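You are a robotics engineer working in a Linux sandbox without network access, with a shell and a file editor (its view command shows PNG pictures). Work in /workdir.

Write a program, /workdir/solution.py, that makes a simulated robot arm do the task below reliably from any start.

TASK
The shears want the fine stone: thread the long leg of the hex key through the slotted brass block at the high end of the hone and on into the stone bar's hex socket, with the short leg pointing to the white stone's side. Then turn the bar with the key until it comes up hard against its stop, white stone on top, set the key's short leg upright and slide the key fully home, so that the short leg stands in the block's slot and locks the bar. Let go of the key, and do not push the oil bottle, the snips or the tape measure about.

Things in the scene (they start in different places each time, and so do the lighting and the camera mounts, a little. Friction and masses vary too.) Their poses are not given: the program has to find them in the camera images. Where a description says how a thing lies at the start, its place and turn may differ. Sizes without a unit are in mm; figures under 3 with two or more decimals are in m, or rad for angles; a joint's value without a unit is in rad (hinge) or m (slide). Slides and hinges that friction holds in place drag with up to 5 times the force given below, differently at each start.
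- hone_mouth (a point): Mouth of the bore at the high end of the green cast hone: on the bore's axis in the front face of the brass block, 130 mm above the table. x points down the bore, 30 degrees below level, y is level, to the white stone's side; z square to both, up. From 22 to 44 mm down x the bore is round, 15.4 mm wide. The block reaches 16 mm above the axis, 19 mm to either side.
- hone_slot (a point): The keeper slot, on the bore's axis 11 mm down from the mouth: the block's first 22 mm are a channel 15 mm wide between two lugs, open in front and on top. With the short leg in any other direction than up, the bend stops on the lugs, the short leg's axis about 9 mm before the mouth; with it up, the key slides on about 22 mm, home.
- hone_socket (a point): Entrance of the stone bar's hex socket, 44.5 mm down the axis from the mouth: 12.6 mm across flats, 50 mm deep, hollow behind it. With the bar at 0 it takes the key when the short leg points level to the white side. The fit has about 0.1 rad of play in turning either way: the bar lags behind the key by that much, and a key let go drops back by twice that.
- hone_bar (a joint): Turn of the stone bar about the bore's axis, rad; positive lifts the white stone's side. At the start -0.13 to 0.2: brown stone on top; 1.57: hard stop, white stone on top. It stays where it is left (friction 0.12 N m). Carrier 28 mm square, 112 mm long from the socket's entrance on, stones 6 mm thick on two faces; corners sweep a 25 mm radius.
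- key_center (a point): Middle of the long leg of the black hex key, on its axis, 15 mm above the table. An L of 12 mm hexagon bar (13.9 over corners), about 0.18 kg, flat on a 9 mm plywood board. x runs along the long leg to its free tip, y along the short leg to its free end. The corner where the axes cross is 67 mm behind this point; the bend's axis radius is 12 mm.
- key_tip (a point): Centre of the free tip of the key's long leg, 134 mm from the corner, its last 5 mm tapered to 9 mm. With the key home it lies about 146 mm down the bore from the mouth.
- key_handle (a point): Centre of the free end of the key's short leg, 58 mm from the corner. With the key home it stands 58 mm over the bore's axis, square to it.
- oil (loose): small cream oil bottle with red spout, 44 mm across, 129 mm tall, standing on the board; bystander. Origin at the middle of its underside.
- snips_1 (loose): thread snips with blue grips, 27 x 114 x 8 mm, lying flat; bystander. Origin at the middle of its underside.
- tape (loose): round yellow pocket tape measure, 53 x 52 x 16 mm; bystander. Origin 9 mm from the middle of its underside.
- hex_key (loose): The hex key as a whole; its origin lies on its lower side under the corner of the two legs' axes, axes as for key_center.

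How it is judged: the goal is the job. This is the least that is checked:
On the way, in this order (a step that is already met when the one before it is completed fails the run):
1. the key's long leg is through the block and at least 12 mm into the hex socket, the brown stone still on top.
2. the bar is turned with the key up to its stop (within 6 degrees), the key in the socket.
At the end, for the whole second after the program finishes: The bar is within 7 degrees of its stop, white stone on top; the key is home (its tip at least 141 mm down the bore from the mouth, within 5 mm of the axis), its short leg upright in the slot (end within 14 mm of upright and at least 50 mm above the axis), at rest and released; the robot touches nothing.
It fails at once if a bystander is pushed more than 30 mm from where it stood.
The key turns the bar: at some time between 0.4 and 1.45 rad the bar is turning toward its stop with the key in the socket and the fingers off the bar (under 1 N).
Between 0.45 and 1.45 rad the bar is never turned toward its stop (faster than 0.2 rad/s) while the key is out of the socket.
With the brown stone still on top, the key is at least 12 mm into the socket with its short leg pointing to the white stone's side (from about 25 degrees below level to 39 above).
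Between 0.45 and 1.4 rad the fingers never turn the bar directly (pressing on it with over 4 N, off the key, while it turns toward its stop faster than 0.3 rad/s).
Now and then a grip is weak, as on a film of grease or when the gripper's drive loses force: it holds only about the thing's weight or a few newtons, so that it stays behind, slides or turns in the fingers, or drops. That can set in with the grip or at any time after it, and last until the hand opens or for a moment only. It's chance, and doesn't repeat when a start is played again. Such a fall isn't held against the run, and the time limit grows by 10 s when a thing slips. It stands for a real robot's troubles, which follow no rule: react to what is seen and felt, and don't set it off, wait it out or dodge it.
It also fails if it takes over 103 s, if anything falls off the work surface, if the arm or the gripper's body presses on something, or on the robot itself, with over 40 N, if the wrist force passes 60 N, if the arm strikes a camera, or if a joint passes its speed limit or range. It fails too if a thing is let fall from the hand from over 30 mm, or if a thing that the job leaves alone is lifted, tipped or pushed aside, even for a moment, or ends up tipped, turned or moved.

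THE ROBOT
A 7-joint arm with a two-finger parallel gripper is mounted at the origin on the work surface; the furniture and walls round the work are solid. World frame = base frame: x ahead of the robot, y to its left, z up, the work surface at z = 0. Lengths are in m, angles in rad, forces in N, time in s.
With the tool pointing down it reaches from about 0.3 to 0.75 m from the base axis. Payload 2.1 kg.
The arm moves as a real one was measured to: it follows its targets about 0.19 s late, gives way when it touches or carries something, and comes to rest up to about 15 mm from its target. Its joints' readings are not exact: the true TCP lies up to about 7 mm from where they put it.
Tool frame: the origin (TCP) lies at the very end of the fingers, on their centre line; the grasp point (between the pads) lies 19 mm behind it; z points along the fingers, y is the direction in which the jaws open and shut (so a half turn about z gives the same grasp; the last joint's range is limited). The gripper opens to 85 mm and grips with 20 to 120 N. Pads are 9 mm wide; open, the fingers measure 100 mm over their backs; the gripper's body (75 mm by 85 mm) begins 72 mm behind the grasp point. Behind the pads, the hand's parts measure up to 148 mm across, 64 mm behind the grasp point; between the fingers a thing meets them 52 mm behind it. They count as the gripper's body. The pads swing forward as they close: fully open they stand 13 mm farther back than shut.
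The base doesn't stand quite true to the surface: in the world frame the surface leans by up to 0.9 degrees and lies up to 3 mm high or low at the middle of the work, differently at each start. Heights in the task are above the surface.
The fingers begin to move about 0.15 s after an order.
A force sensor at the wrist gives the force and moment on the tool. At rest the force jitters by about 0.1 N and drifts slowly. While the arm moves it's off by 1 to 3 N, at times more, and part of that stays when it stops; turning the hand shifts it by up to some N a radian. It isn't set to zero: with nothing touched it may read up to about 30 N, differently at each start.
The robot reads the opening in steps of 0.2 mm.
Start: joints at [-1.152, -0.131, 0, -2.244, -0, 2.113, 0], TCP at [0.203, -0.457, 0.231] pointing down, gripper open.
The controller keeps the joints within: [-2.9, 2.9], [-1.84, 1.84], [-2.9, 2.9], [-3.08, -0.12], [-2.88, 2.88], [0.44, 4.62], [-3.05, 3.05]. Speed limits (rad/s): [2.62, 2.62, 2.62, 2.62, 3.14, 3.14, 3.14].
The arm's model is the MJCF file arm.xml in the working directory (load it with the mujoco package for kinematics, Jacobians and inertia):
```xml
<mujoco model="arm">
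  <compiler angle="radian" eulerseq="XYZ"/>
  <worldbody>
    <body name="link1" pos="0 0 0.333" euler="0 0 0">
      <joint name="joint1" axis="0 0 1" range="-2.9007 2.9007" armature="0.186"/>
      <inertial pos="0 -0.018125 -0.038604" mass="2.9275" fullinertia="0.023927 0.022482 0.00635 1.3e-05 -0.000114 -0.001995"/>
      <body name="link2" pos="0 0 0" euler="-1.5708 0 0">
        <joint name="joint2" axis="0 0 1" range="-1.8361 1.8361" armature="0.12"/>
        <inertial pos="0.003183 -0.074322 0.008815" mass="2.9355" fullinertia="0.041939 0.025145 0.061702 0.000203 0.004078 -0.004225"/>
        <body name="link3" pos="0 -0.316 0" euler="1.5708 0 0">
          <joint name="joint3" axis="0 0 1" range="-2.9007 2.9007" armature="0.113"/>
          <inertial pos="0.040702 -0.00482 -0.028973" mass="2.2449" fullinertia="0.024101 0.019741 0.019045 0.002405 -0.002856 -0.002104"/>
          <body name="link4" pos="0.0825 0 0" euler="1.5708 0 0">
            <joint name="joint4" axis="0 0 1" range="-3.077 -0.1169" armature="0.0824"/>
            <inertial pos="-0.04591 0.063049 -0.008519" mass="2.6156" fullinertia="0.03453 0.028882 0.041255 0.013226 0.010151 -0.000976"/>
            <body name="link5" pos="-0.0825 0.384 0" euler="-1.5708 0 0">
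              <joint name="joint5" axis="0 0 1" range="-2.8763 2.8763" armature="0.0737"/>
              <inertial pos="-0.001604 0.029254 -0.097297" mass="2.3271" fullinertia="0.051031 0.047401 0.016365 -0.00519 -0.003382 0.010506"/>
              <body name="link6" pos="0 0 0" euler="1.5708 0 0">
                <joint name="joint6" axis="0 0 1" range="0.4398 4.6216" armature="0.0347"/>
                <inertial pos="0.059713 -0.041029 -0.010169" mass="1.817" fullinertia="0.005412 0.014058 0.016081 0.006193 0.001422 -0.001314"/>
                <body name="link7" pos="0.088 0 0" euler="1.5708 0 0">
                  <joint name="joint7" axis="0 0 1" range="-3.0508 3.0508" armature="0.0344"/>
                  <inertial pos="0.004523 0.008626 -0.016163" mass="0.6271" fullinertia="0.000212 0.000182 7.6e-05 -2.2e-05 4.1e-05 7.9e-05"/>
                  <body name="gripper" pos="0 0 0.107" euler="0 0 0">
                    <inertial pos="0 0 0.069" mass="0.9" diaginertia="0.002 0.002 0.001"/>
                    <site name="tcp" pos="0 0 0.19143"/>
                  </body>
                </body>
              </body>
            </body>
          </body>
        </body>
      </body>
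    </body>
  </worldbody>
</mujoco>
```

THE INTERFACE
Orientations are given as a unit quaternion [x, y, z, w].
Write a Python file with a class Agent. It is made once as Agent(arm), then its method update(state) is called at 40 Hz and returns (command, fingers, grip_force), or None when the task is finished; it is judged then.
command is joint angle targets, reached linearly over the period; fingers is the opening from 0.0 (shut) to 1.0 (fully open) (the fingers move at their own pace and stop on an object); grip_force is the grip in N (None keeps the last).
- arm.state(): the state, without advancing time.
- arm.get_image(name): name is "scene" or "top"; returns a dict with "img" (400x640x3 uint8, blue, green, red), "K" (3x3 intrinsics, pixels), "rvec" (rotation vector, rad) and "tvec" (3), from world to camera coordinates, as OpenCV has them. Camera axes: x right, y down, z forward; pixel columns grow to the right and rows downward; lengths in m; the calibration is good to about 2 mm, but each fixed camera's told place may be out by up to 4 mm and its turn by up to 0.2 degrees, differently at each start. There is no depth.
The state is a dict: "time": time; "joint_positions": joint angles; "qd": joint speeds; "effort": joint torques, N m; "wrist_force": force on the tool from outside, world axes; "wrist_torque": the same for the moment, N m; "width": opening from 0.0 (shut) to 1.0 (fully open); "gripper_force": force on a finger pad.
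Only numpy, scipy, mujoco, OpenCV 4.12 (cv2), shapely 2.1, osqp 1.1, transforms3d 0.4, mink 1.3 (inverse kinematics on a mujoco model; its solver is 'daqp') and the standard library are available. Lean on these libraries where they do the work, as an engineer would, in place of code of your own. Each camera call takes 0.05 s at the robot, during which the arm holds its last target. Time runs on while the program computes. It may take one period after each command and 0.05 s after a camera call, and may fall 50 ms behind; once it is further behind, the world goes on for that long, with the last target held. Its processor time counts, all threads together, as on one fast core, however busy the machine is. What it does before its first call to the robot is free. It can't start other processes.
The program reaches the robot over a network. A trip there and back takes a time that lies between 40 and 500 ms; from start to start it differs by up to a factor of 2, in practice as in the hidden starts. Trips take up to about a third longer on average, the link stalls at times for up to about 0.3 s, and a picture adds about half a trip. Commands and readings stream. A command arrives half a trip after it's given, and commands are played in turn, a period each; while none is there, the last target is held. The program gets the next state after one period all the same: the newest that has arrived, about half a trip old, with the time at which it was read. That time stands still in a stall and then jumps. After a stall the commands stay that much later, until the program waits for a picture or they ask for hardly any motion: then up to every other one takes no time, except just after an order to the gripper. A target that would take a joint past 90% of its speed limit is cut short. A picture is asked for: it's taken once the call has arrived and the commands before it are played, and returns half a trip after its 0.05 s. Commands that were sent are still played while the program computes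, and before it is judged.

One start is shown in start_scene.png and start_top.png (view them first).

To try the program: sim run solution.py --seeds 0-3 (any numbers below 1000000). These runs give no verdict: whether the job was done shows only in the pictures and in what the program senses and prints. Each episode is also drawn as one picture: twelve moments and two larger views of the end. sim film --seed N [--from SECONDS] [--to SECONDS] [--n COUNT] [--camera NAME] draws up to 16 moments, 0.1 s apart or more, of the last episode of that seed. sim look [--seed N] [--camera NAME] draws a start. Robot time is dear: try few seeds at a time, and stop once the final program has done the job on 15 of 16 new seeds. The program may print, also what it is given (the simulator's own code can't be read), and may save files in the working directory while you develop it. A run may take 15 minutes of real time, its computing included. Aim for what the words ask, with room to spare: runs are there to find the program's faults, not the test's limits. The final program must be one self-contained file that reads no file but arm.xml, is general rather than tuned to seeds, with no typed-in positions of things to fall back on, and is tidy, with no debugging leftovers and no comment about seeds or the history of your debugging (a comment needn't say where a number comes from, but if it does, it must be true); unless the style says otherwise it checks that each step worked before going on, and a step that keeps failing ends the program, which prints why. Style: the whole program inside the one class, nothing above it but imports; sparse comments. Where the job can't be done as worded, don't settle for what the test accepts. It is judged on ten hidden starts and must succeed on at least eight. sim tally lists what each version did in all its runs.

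View /workdir/start_scene.png

View /workdir/start_top.png

```bash
cd /workdir; ls -la; sim --help; sim run --help; sim look --help; sim film --help; nproc; python -V
```

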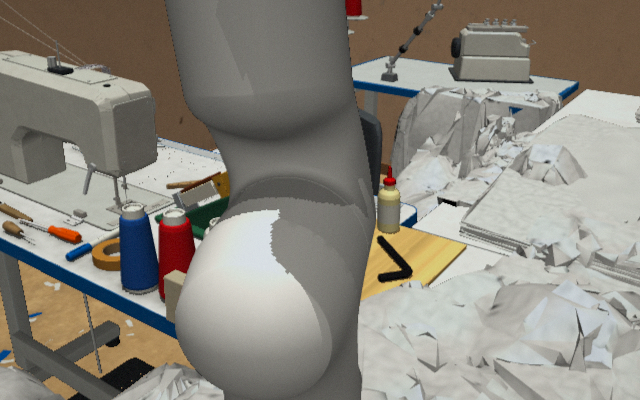

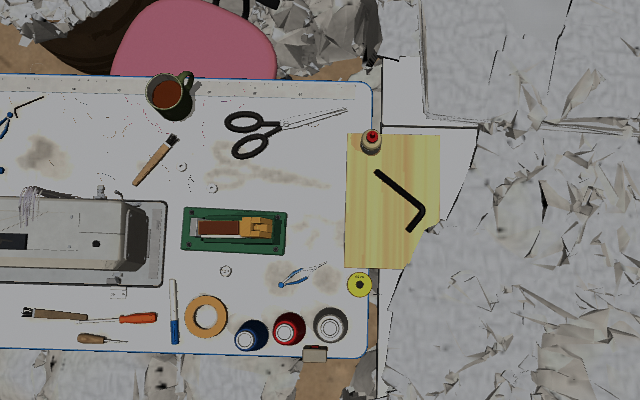

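```text
total 768
drwxr-xr-x  3 agent agent   4096 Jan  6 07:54 .
drwxr-xr-x 23 root  root    4096 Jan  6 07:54 ..
-rw-r--r--  1 agent agent   2520 Jan  1  1970 arm.xml
drwxr-xr-x  2 agent agent   4096 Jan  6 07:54 pics
-rw-r--r--  1 agent agent 420064 Jan  1  1970 start_scene.png
-rw-r--r--  1 agent agent 346896 Jan  1  1970 start_top.png
usage: sim [-h] {run,look,film,tally} ...

positional arguments:
  {run,look,film,tally}

options:
  -h, --help            show this help message and exit
usage: sim run [-h] [--seeds SEEDS] [--film] program

positional arguments:
  program

options:
  -h, --help     show this help message and exit
  --seeds SEEDS
  --film
usage: sim look [-h] [--seed SEED] [--camera CAMERA]

options:
  -h, --help       show this help message and exit
  --seed SEED
  --camera CAMERA
usage: sim film [-h] [--seed SEED] [--from START] [--to STOP] [--n N]
                [--camera CAMERA]

options:
  -h, --help       show this help message and exit
  --seed SEED
  --from START
  --to STOP
  --n N
  --camera CAMERA
4
Python 3.13.15
```

```bash
cd /workdir; for s in 0 1 2 3 4 5; do sim look --seed $s --camera top; done; sim look --seed 0;  ls pics; python -c "import matplotlib" ; pip list 2>/dev/null
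```

```text
picture: /workdir/pics/look_1.png
picture: /workdir/pics/look_2.png
picture: /workdir/pics/look_3.png
picture: /workdir/pics/look_4.png
picture: /workdir/pics/look_5.png
picture: /workdir/pics/look_6.png
picture: /workdir/pics/look_7.png
look_1.png
look_2.png
look_3.png
look_4.png
look_5.png
look_6.png
look_7.png
Traceback (most recent call last):
  File "<string>", line 1, in <module>
    import matplotlib
ModuleNotFoundError: No module named 'matplotlib'
```

```bash
cd /workdir; python -c "
import cv2,numpy as np
I=[cv2.imread(f'pics/look_{i}.png') for i in range(1,8)]
print([i.shape for i in I])
cv2.imwrite('m.png',np.vstack([np.hstack(I[i:i+2]) for i in (0,2,4)]))"
```

View /workdir/m.png

View /workdir/pics/look_7.png

```text
[(400, 640, 3), (400, 640, 3), (400, 640, 3), (400, 640, 3), (400, 640, 3), (400, 640, 3), (400, 640, 3)]
```

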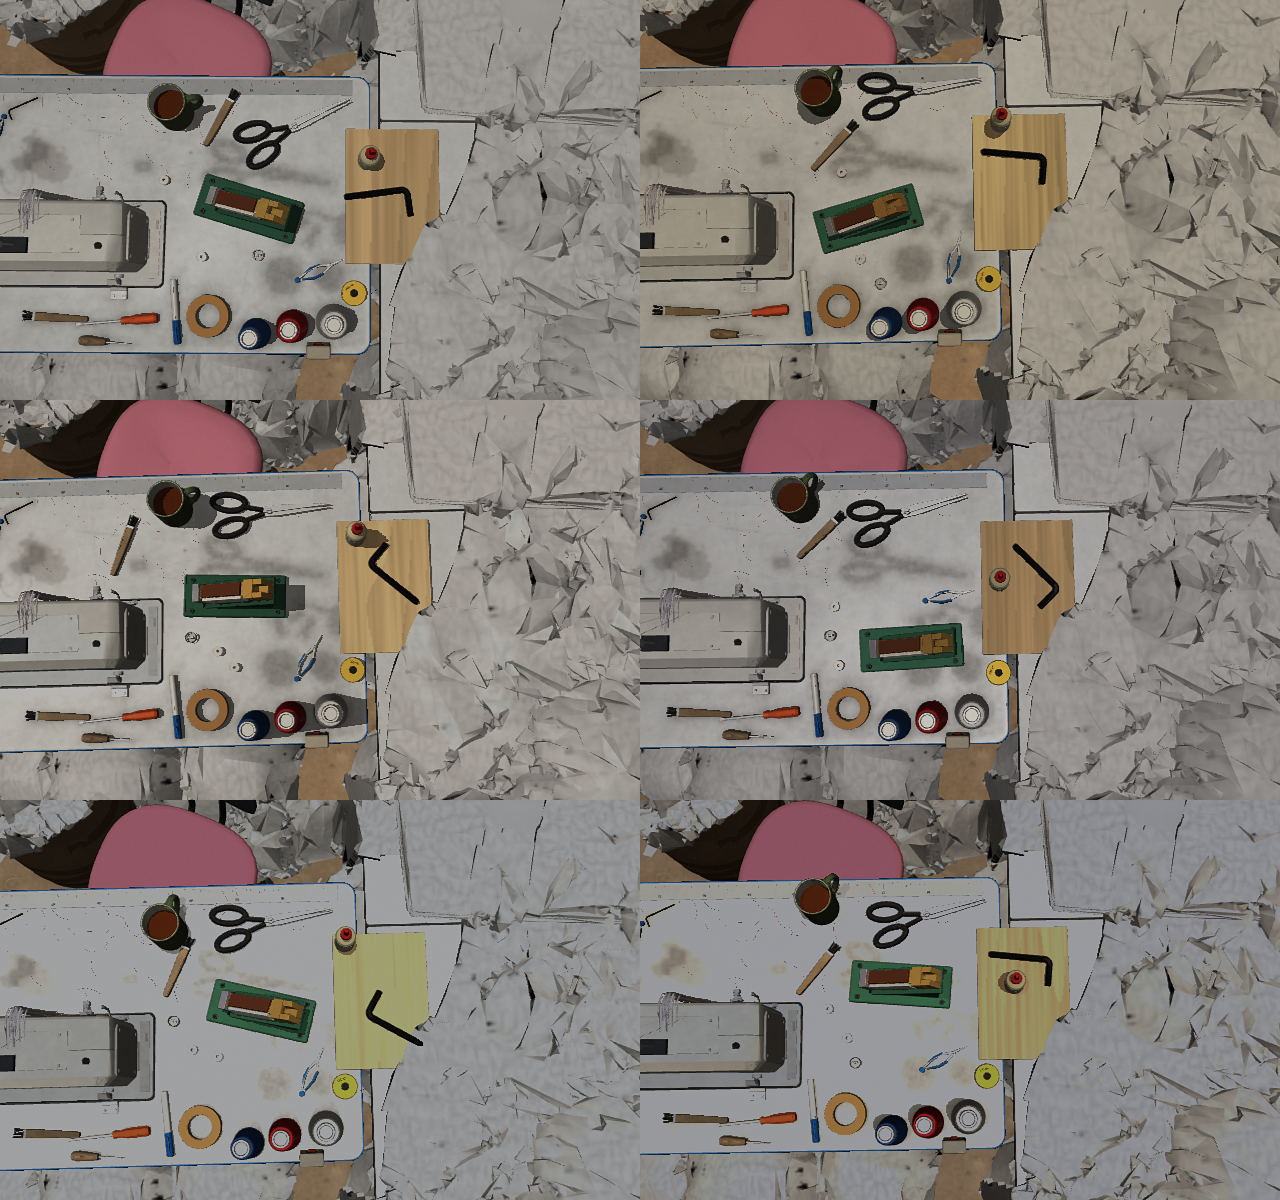

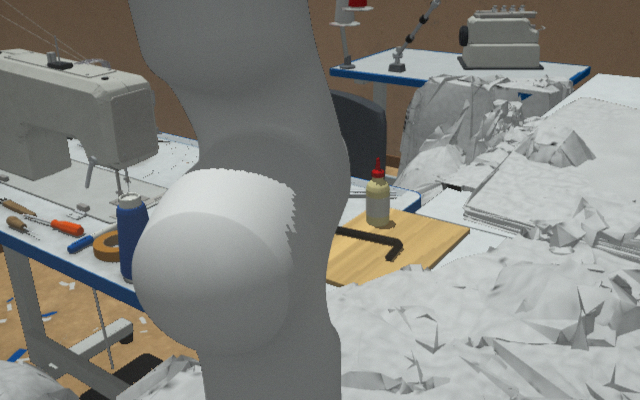

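```bash
cd /workdir; mkdir -p d; cat > probe.py <<'E'
import numpy as np, pickle, time
class Agent:
    def __init__(s,arm):
        s.arm=arm; s.g=s.run()
    def update(s,st):
        s.st=st
        return next(s.g,None)
    def run(s):
        q=np.array(s.st['joint_positions']); print(s.st)
        L=[]
        def snap():
            for n in('top','scene'):
                t=s.arm.state()['time'];L.append((n,s.arm.get_image(n),s.arm.state())); print(t,s.arm.state()['time'])
        snap()
        q0=q.copy(); q1=np.array([-0.6,-0.5,0,-2.0,0,1.5,0])
        for qa,qb in((q0,q1),(q1,q1+[0.6,0,0,0,0,0,0])):
            for i in range(90):
                u=min(1,i/60);u=u*u*(3-2*u)
                yield qa+(qb-qa)*u,1.,40
            snap(); print(s.st['joint_positions']-qb,s.st['wrist_force'])
        pickle.dump(L,open('d/probe%d.pkl'%(time.time()*10%100000),'wb'))
E
sim run probe.py --seeds 0; ls d pics; python -c "
import pickle,glob,cv2,numpy as np
L=pickle.load(open(glob.glob('d/probe*')[0],'rb'))
for n,c,s in L[:2]:
    R=cv2.Rodrigues(np.array(c['rvec']))[0];print(n,c['K'],R,-R.T@c['tvec'])
cv2.imwrite('m.png',np.vstack([np.hstack([L[i][1]['img'],L[i+1][1]['img']]) for i in (0,2,4)]))"
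```

View /workdir/m.png

```text
seed 0: ran (7.16 s)
  peaks (forces smoothed over 0.04 s; joint_speed as a share of its limit): {'wrist_N': 1.31, 'joint_speed': 0.23}
  printed:
    {'time': 0.0, 'joint_positions': array([-1.15201959e+00, -1.29517885e-01,  3.76668896e-05, -2.24394652e+00,
           -2.89246568e-07,  2.11228716e+00,  3.70493693e-05]), 'qd': array([-7.63258812e-04, -7.45576235e-05, -4.12375942e-04, -3.26328237e-04,
            2.27488952e-04,  8.07048300e-04,  7.79421067e-04]), 'effort': array([ -0.12516422, -26.39082616,  -0.19808813,  23.39040279,
             0.68319221,   2.45530855,   0.05179505]), 'wrist_force': array([  4.81713523,   9.23598333, -15.46883304]), 'wrist_torque': array([ 0.28240006, -0.01542014,  0.07725632]), 'gripper_force': 0.0, 'width': 1.0008196721311475}
    0.0 0.1583
    0.1583 0.4
    2.65 2.8917
    2.8917 3.1
    [-1.08524687e-02 -5.19064460e-03  1.01899838e-02 -1.57366564e-02
      3.28857991e-05  1.69591077e-02 -5.69058056e-06] [  4.58677448   9.32318288 -15.82927706]
    5.3667 5.5917
    5.5917 5.8
    [-1.07592250e-02 -4.28900813e-03  9.21068064e-03 -1.57222542e-02
     -5.81229123e-06  1.69638609e-02  4.00578276e-06] [  4.31157073   8.96975392 -15.52030239]
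seed 0 drawn, picture: /workdir/pics/film_1_0.png
1 run
d:
probe22102.pkl

pics:
film_1_0.png
look_1.png
look_2.png
look_3.png
look_4.png
look_5.png
look_6.png
look_7.png
top [[661.5269734    0.         324.62954174]
 [  0.         661.5269734  202.5569234 ]
 [  0.           0.           1.        ]] [[ 0.00407126 -0.99997233 -0.00622662]
 [-0.99262864 -0.00328697 -0.12115106]
 [ 0.12112724  0.00667395 -0.99261455]] [0.35076564 0.33930225 1.40861156]
scene [[624.83002807   0.         309.67190005]
 [  0.         624.83002807 192.85044183]
 [  0.           0.           1.        ]] [[ 0.58550526 -0.80987693 -0.03581822]
 [-0.33345765 -0.20033196 -0.92123455]
 [ 0.73891108  0.55133154 -0.38735508]] [-0.3067398  -0.27411244  0.51725444]
```

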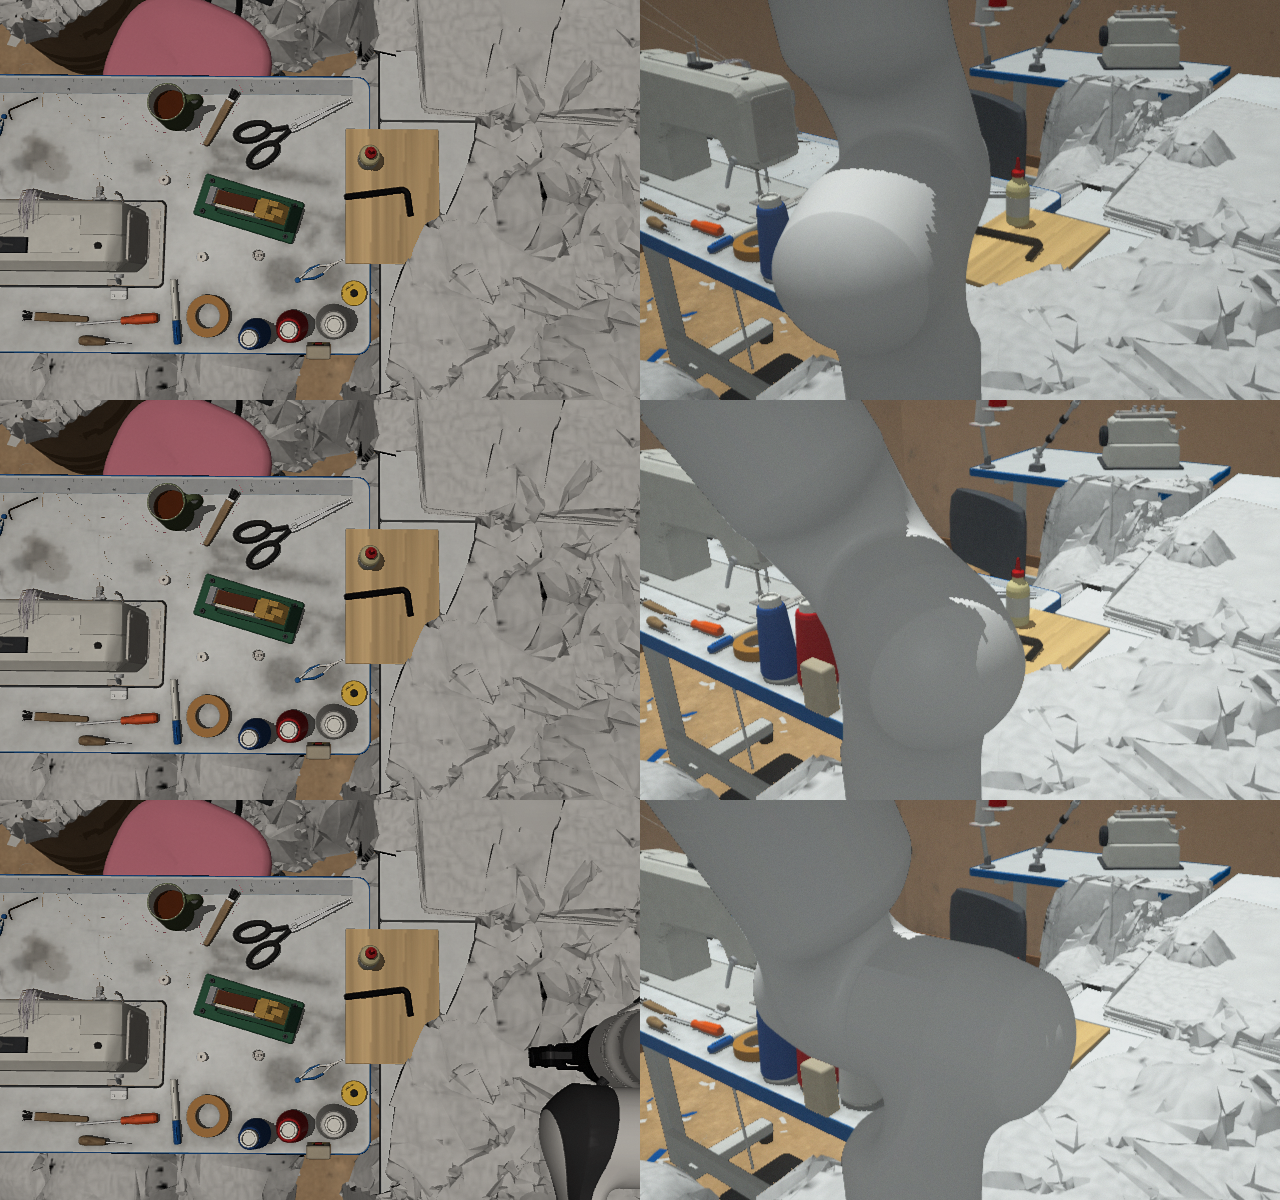

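```bash
cd /workdir; cat > snap.py <<'E'
import numpy as np, pickle, glob
class Agent:
    def __init__(s,arm): s.arm=arm
    def update(s,st):
        L=[s.arm.get_image('top'),s.arm.get_image('top'),s.arm.get_image('scene')]
        n=int(abs(L[0]['tvec'][0])*1e7)
        print(n,s.arm.state()['time'])
        pickle.dump(L,open('d/snap%d.pkl'%n,'wb'))
E
time sim run snap.py --seeds 0-23 > snap.log; head -20 snap.log; grep -A1 printed snap.log | grep -v -e printed -e '--' | tee snapids.txt | tr '\n' ' '
```

View /workdir/pics/film_1_0.png

```text
seed 0: ran (1.97 s)
  peaks (forces smoothed over 0.04 s; joint_speed as a share of its limit): {'wrist_N': 0.05, 'joint_speed': 0.0}
  printed:
    3466356 0.6083
seed 1: ran (1.83 s)
  peaks (forces smoothed over 0.04 s; joint_speed as a share of its limit): {'wrist_N': 0.05, 'joint_speed': 0.0}
  printed:
    3377548 0.4917
seed 2: ran (1.9 s)
  peaks (forces smoothed over 0.04 s; joint_speed as a share of its limit): {'wrist_N': 0.07, 'joint_speed': 0.0}
  printed:
    3507834 0.5417
seed 3: ran (1.96 s)
  peaks (forces smoothed over 0.04 s; joint_speed as a share of its limit): {'wrist_N': 0.06, 'joint_speed': 0.0}
  printed:
    3439470 0.6083
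seed 4: ran (1.88 s)
  peaks (forces smoothed over 0.04 s; joint_speed as a share of its limit): {'wrist_N': 0.06, 'joint_speed': 0.0}
  printed:
    3418134 0.5333
    3466356 0.6083     3377548 0.4917     3507834 0.5417     3439470 0.6083     3418134 0.5333     3423853 0.9917     3159542 0.6083     3193794 0.6583     3399821 0.5917     3468704 0.5083     3281985 0.5333     3334845 0.6333     3159800 0.5167     3524894 0.7     3520940 0.775     3470333 0.7833     3398829 0.725     3484743 0.575     3539116 0.525     3442844 0.8083     3245435 0.6083     3135906 0.575     3315481 0.5417     3004613 0.6917 

real	0m44.384s
user	0m0.026s
sys	0m0.004s
```

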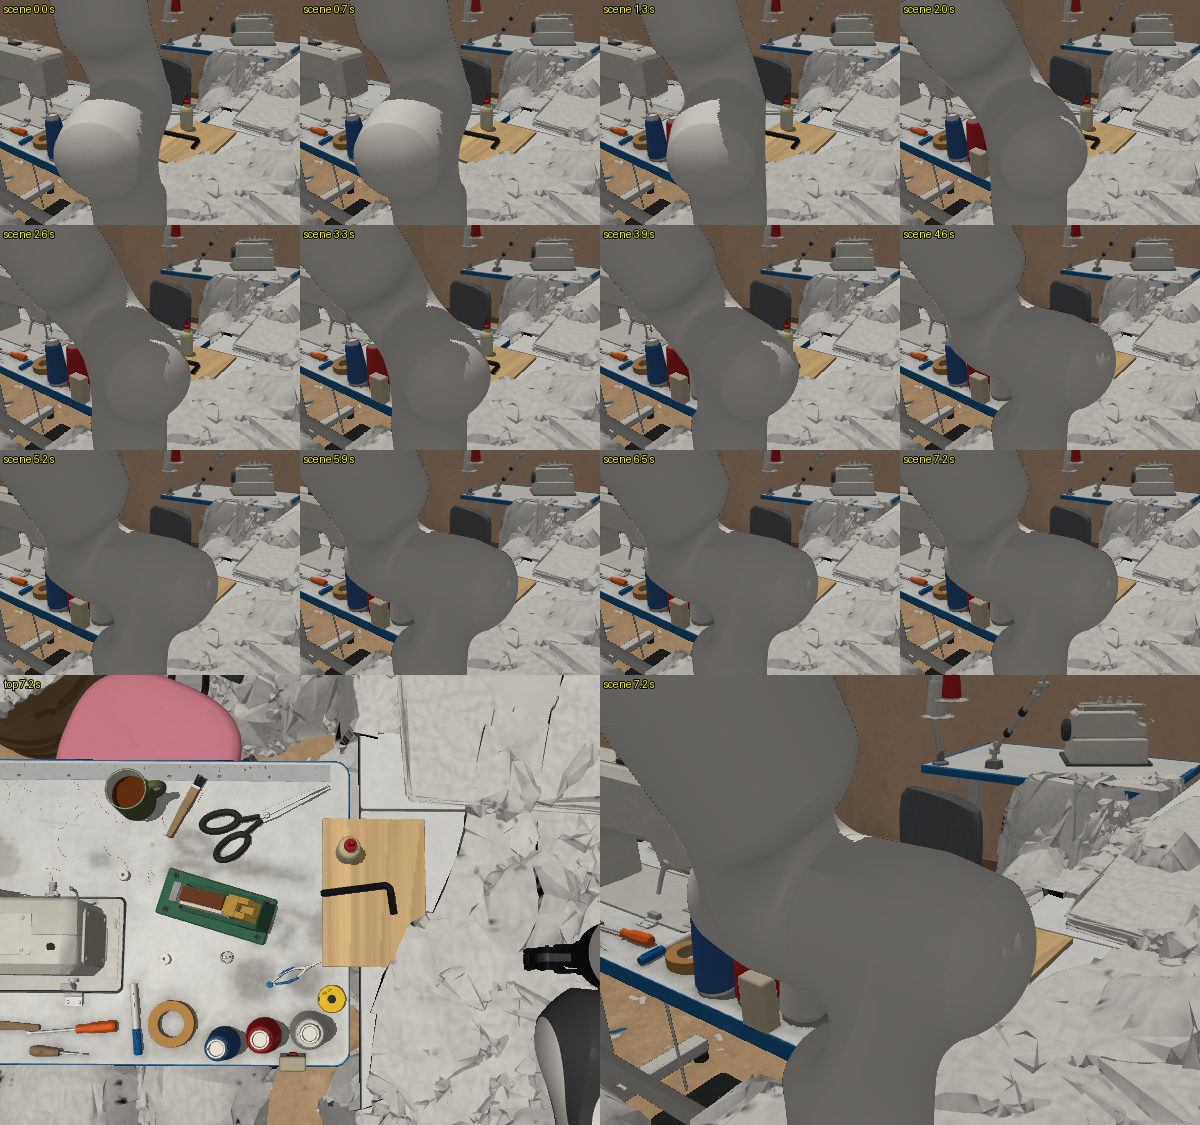

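```bash
cd /workdir; cat > common.py <<'E'
import pickle,cv2,numpy as np
ids=[l.split()[0] for l in open('snapids.txt')]
S=[pickle.load(open(f'd/snap{i}.pkl','rb')) for i in ids]
def proj(c,P): return cv2.projectPoints(np.array(P,float).reshape(-1,3),np.array(c['rvec']),np.array(c['tvec']),np.array(c['K']),None)[0].reshape(-1,2)
def grid(L,n):
    L=list(L)
    while len(L)%n: L.append(L[0]*0)
    return np.vstack([np.hstack(L[i:i+n]) for i in range(0,len(L),n)])
E
python -c "
from common import *
cv2.imwrite('m.png',grid([cv2.resize(s[0]['img'][90:320,160:480],None,fx=1.25,fy=1.25) for s in S],4))
L=[]
for s in S[:8]:
    im=s[0]['img'];h=cv2.cvtColor(im,cv2.COLOR_BGR2HSV);m=cv2.inRange(h,(55,90,20),(90,255,255));y,x=np.nonzero(m);x=int(np.median(x));y=int(np.median(y))
    L.append(cv2.resize(im[y-40:y+40,x-65:x+65],None,fx=6,fy=6,interpolation=0))
cv2.imwrite('m2.png',grid(L,2))
print(np.std(S[0][0]['img'].astype(float)-S[0][1]['img']))
cv2.imwrite('m3.png',grid([cv2.resize(s[2]['img'],None,fx=.6,fy=.6) for s in S[:16]],4))
"
```

View /workdir/m.png

View /workdir/m2.png

View /workdir/m3.png

```text
1.0534076437704414
```

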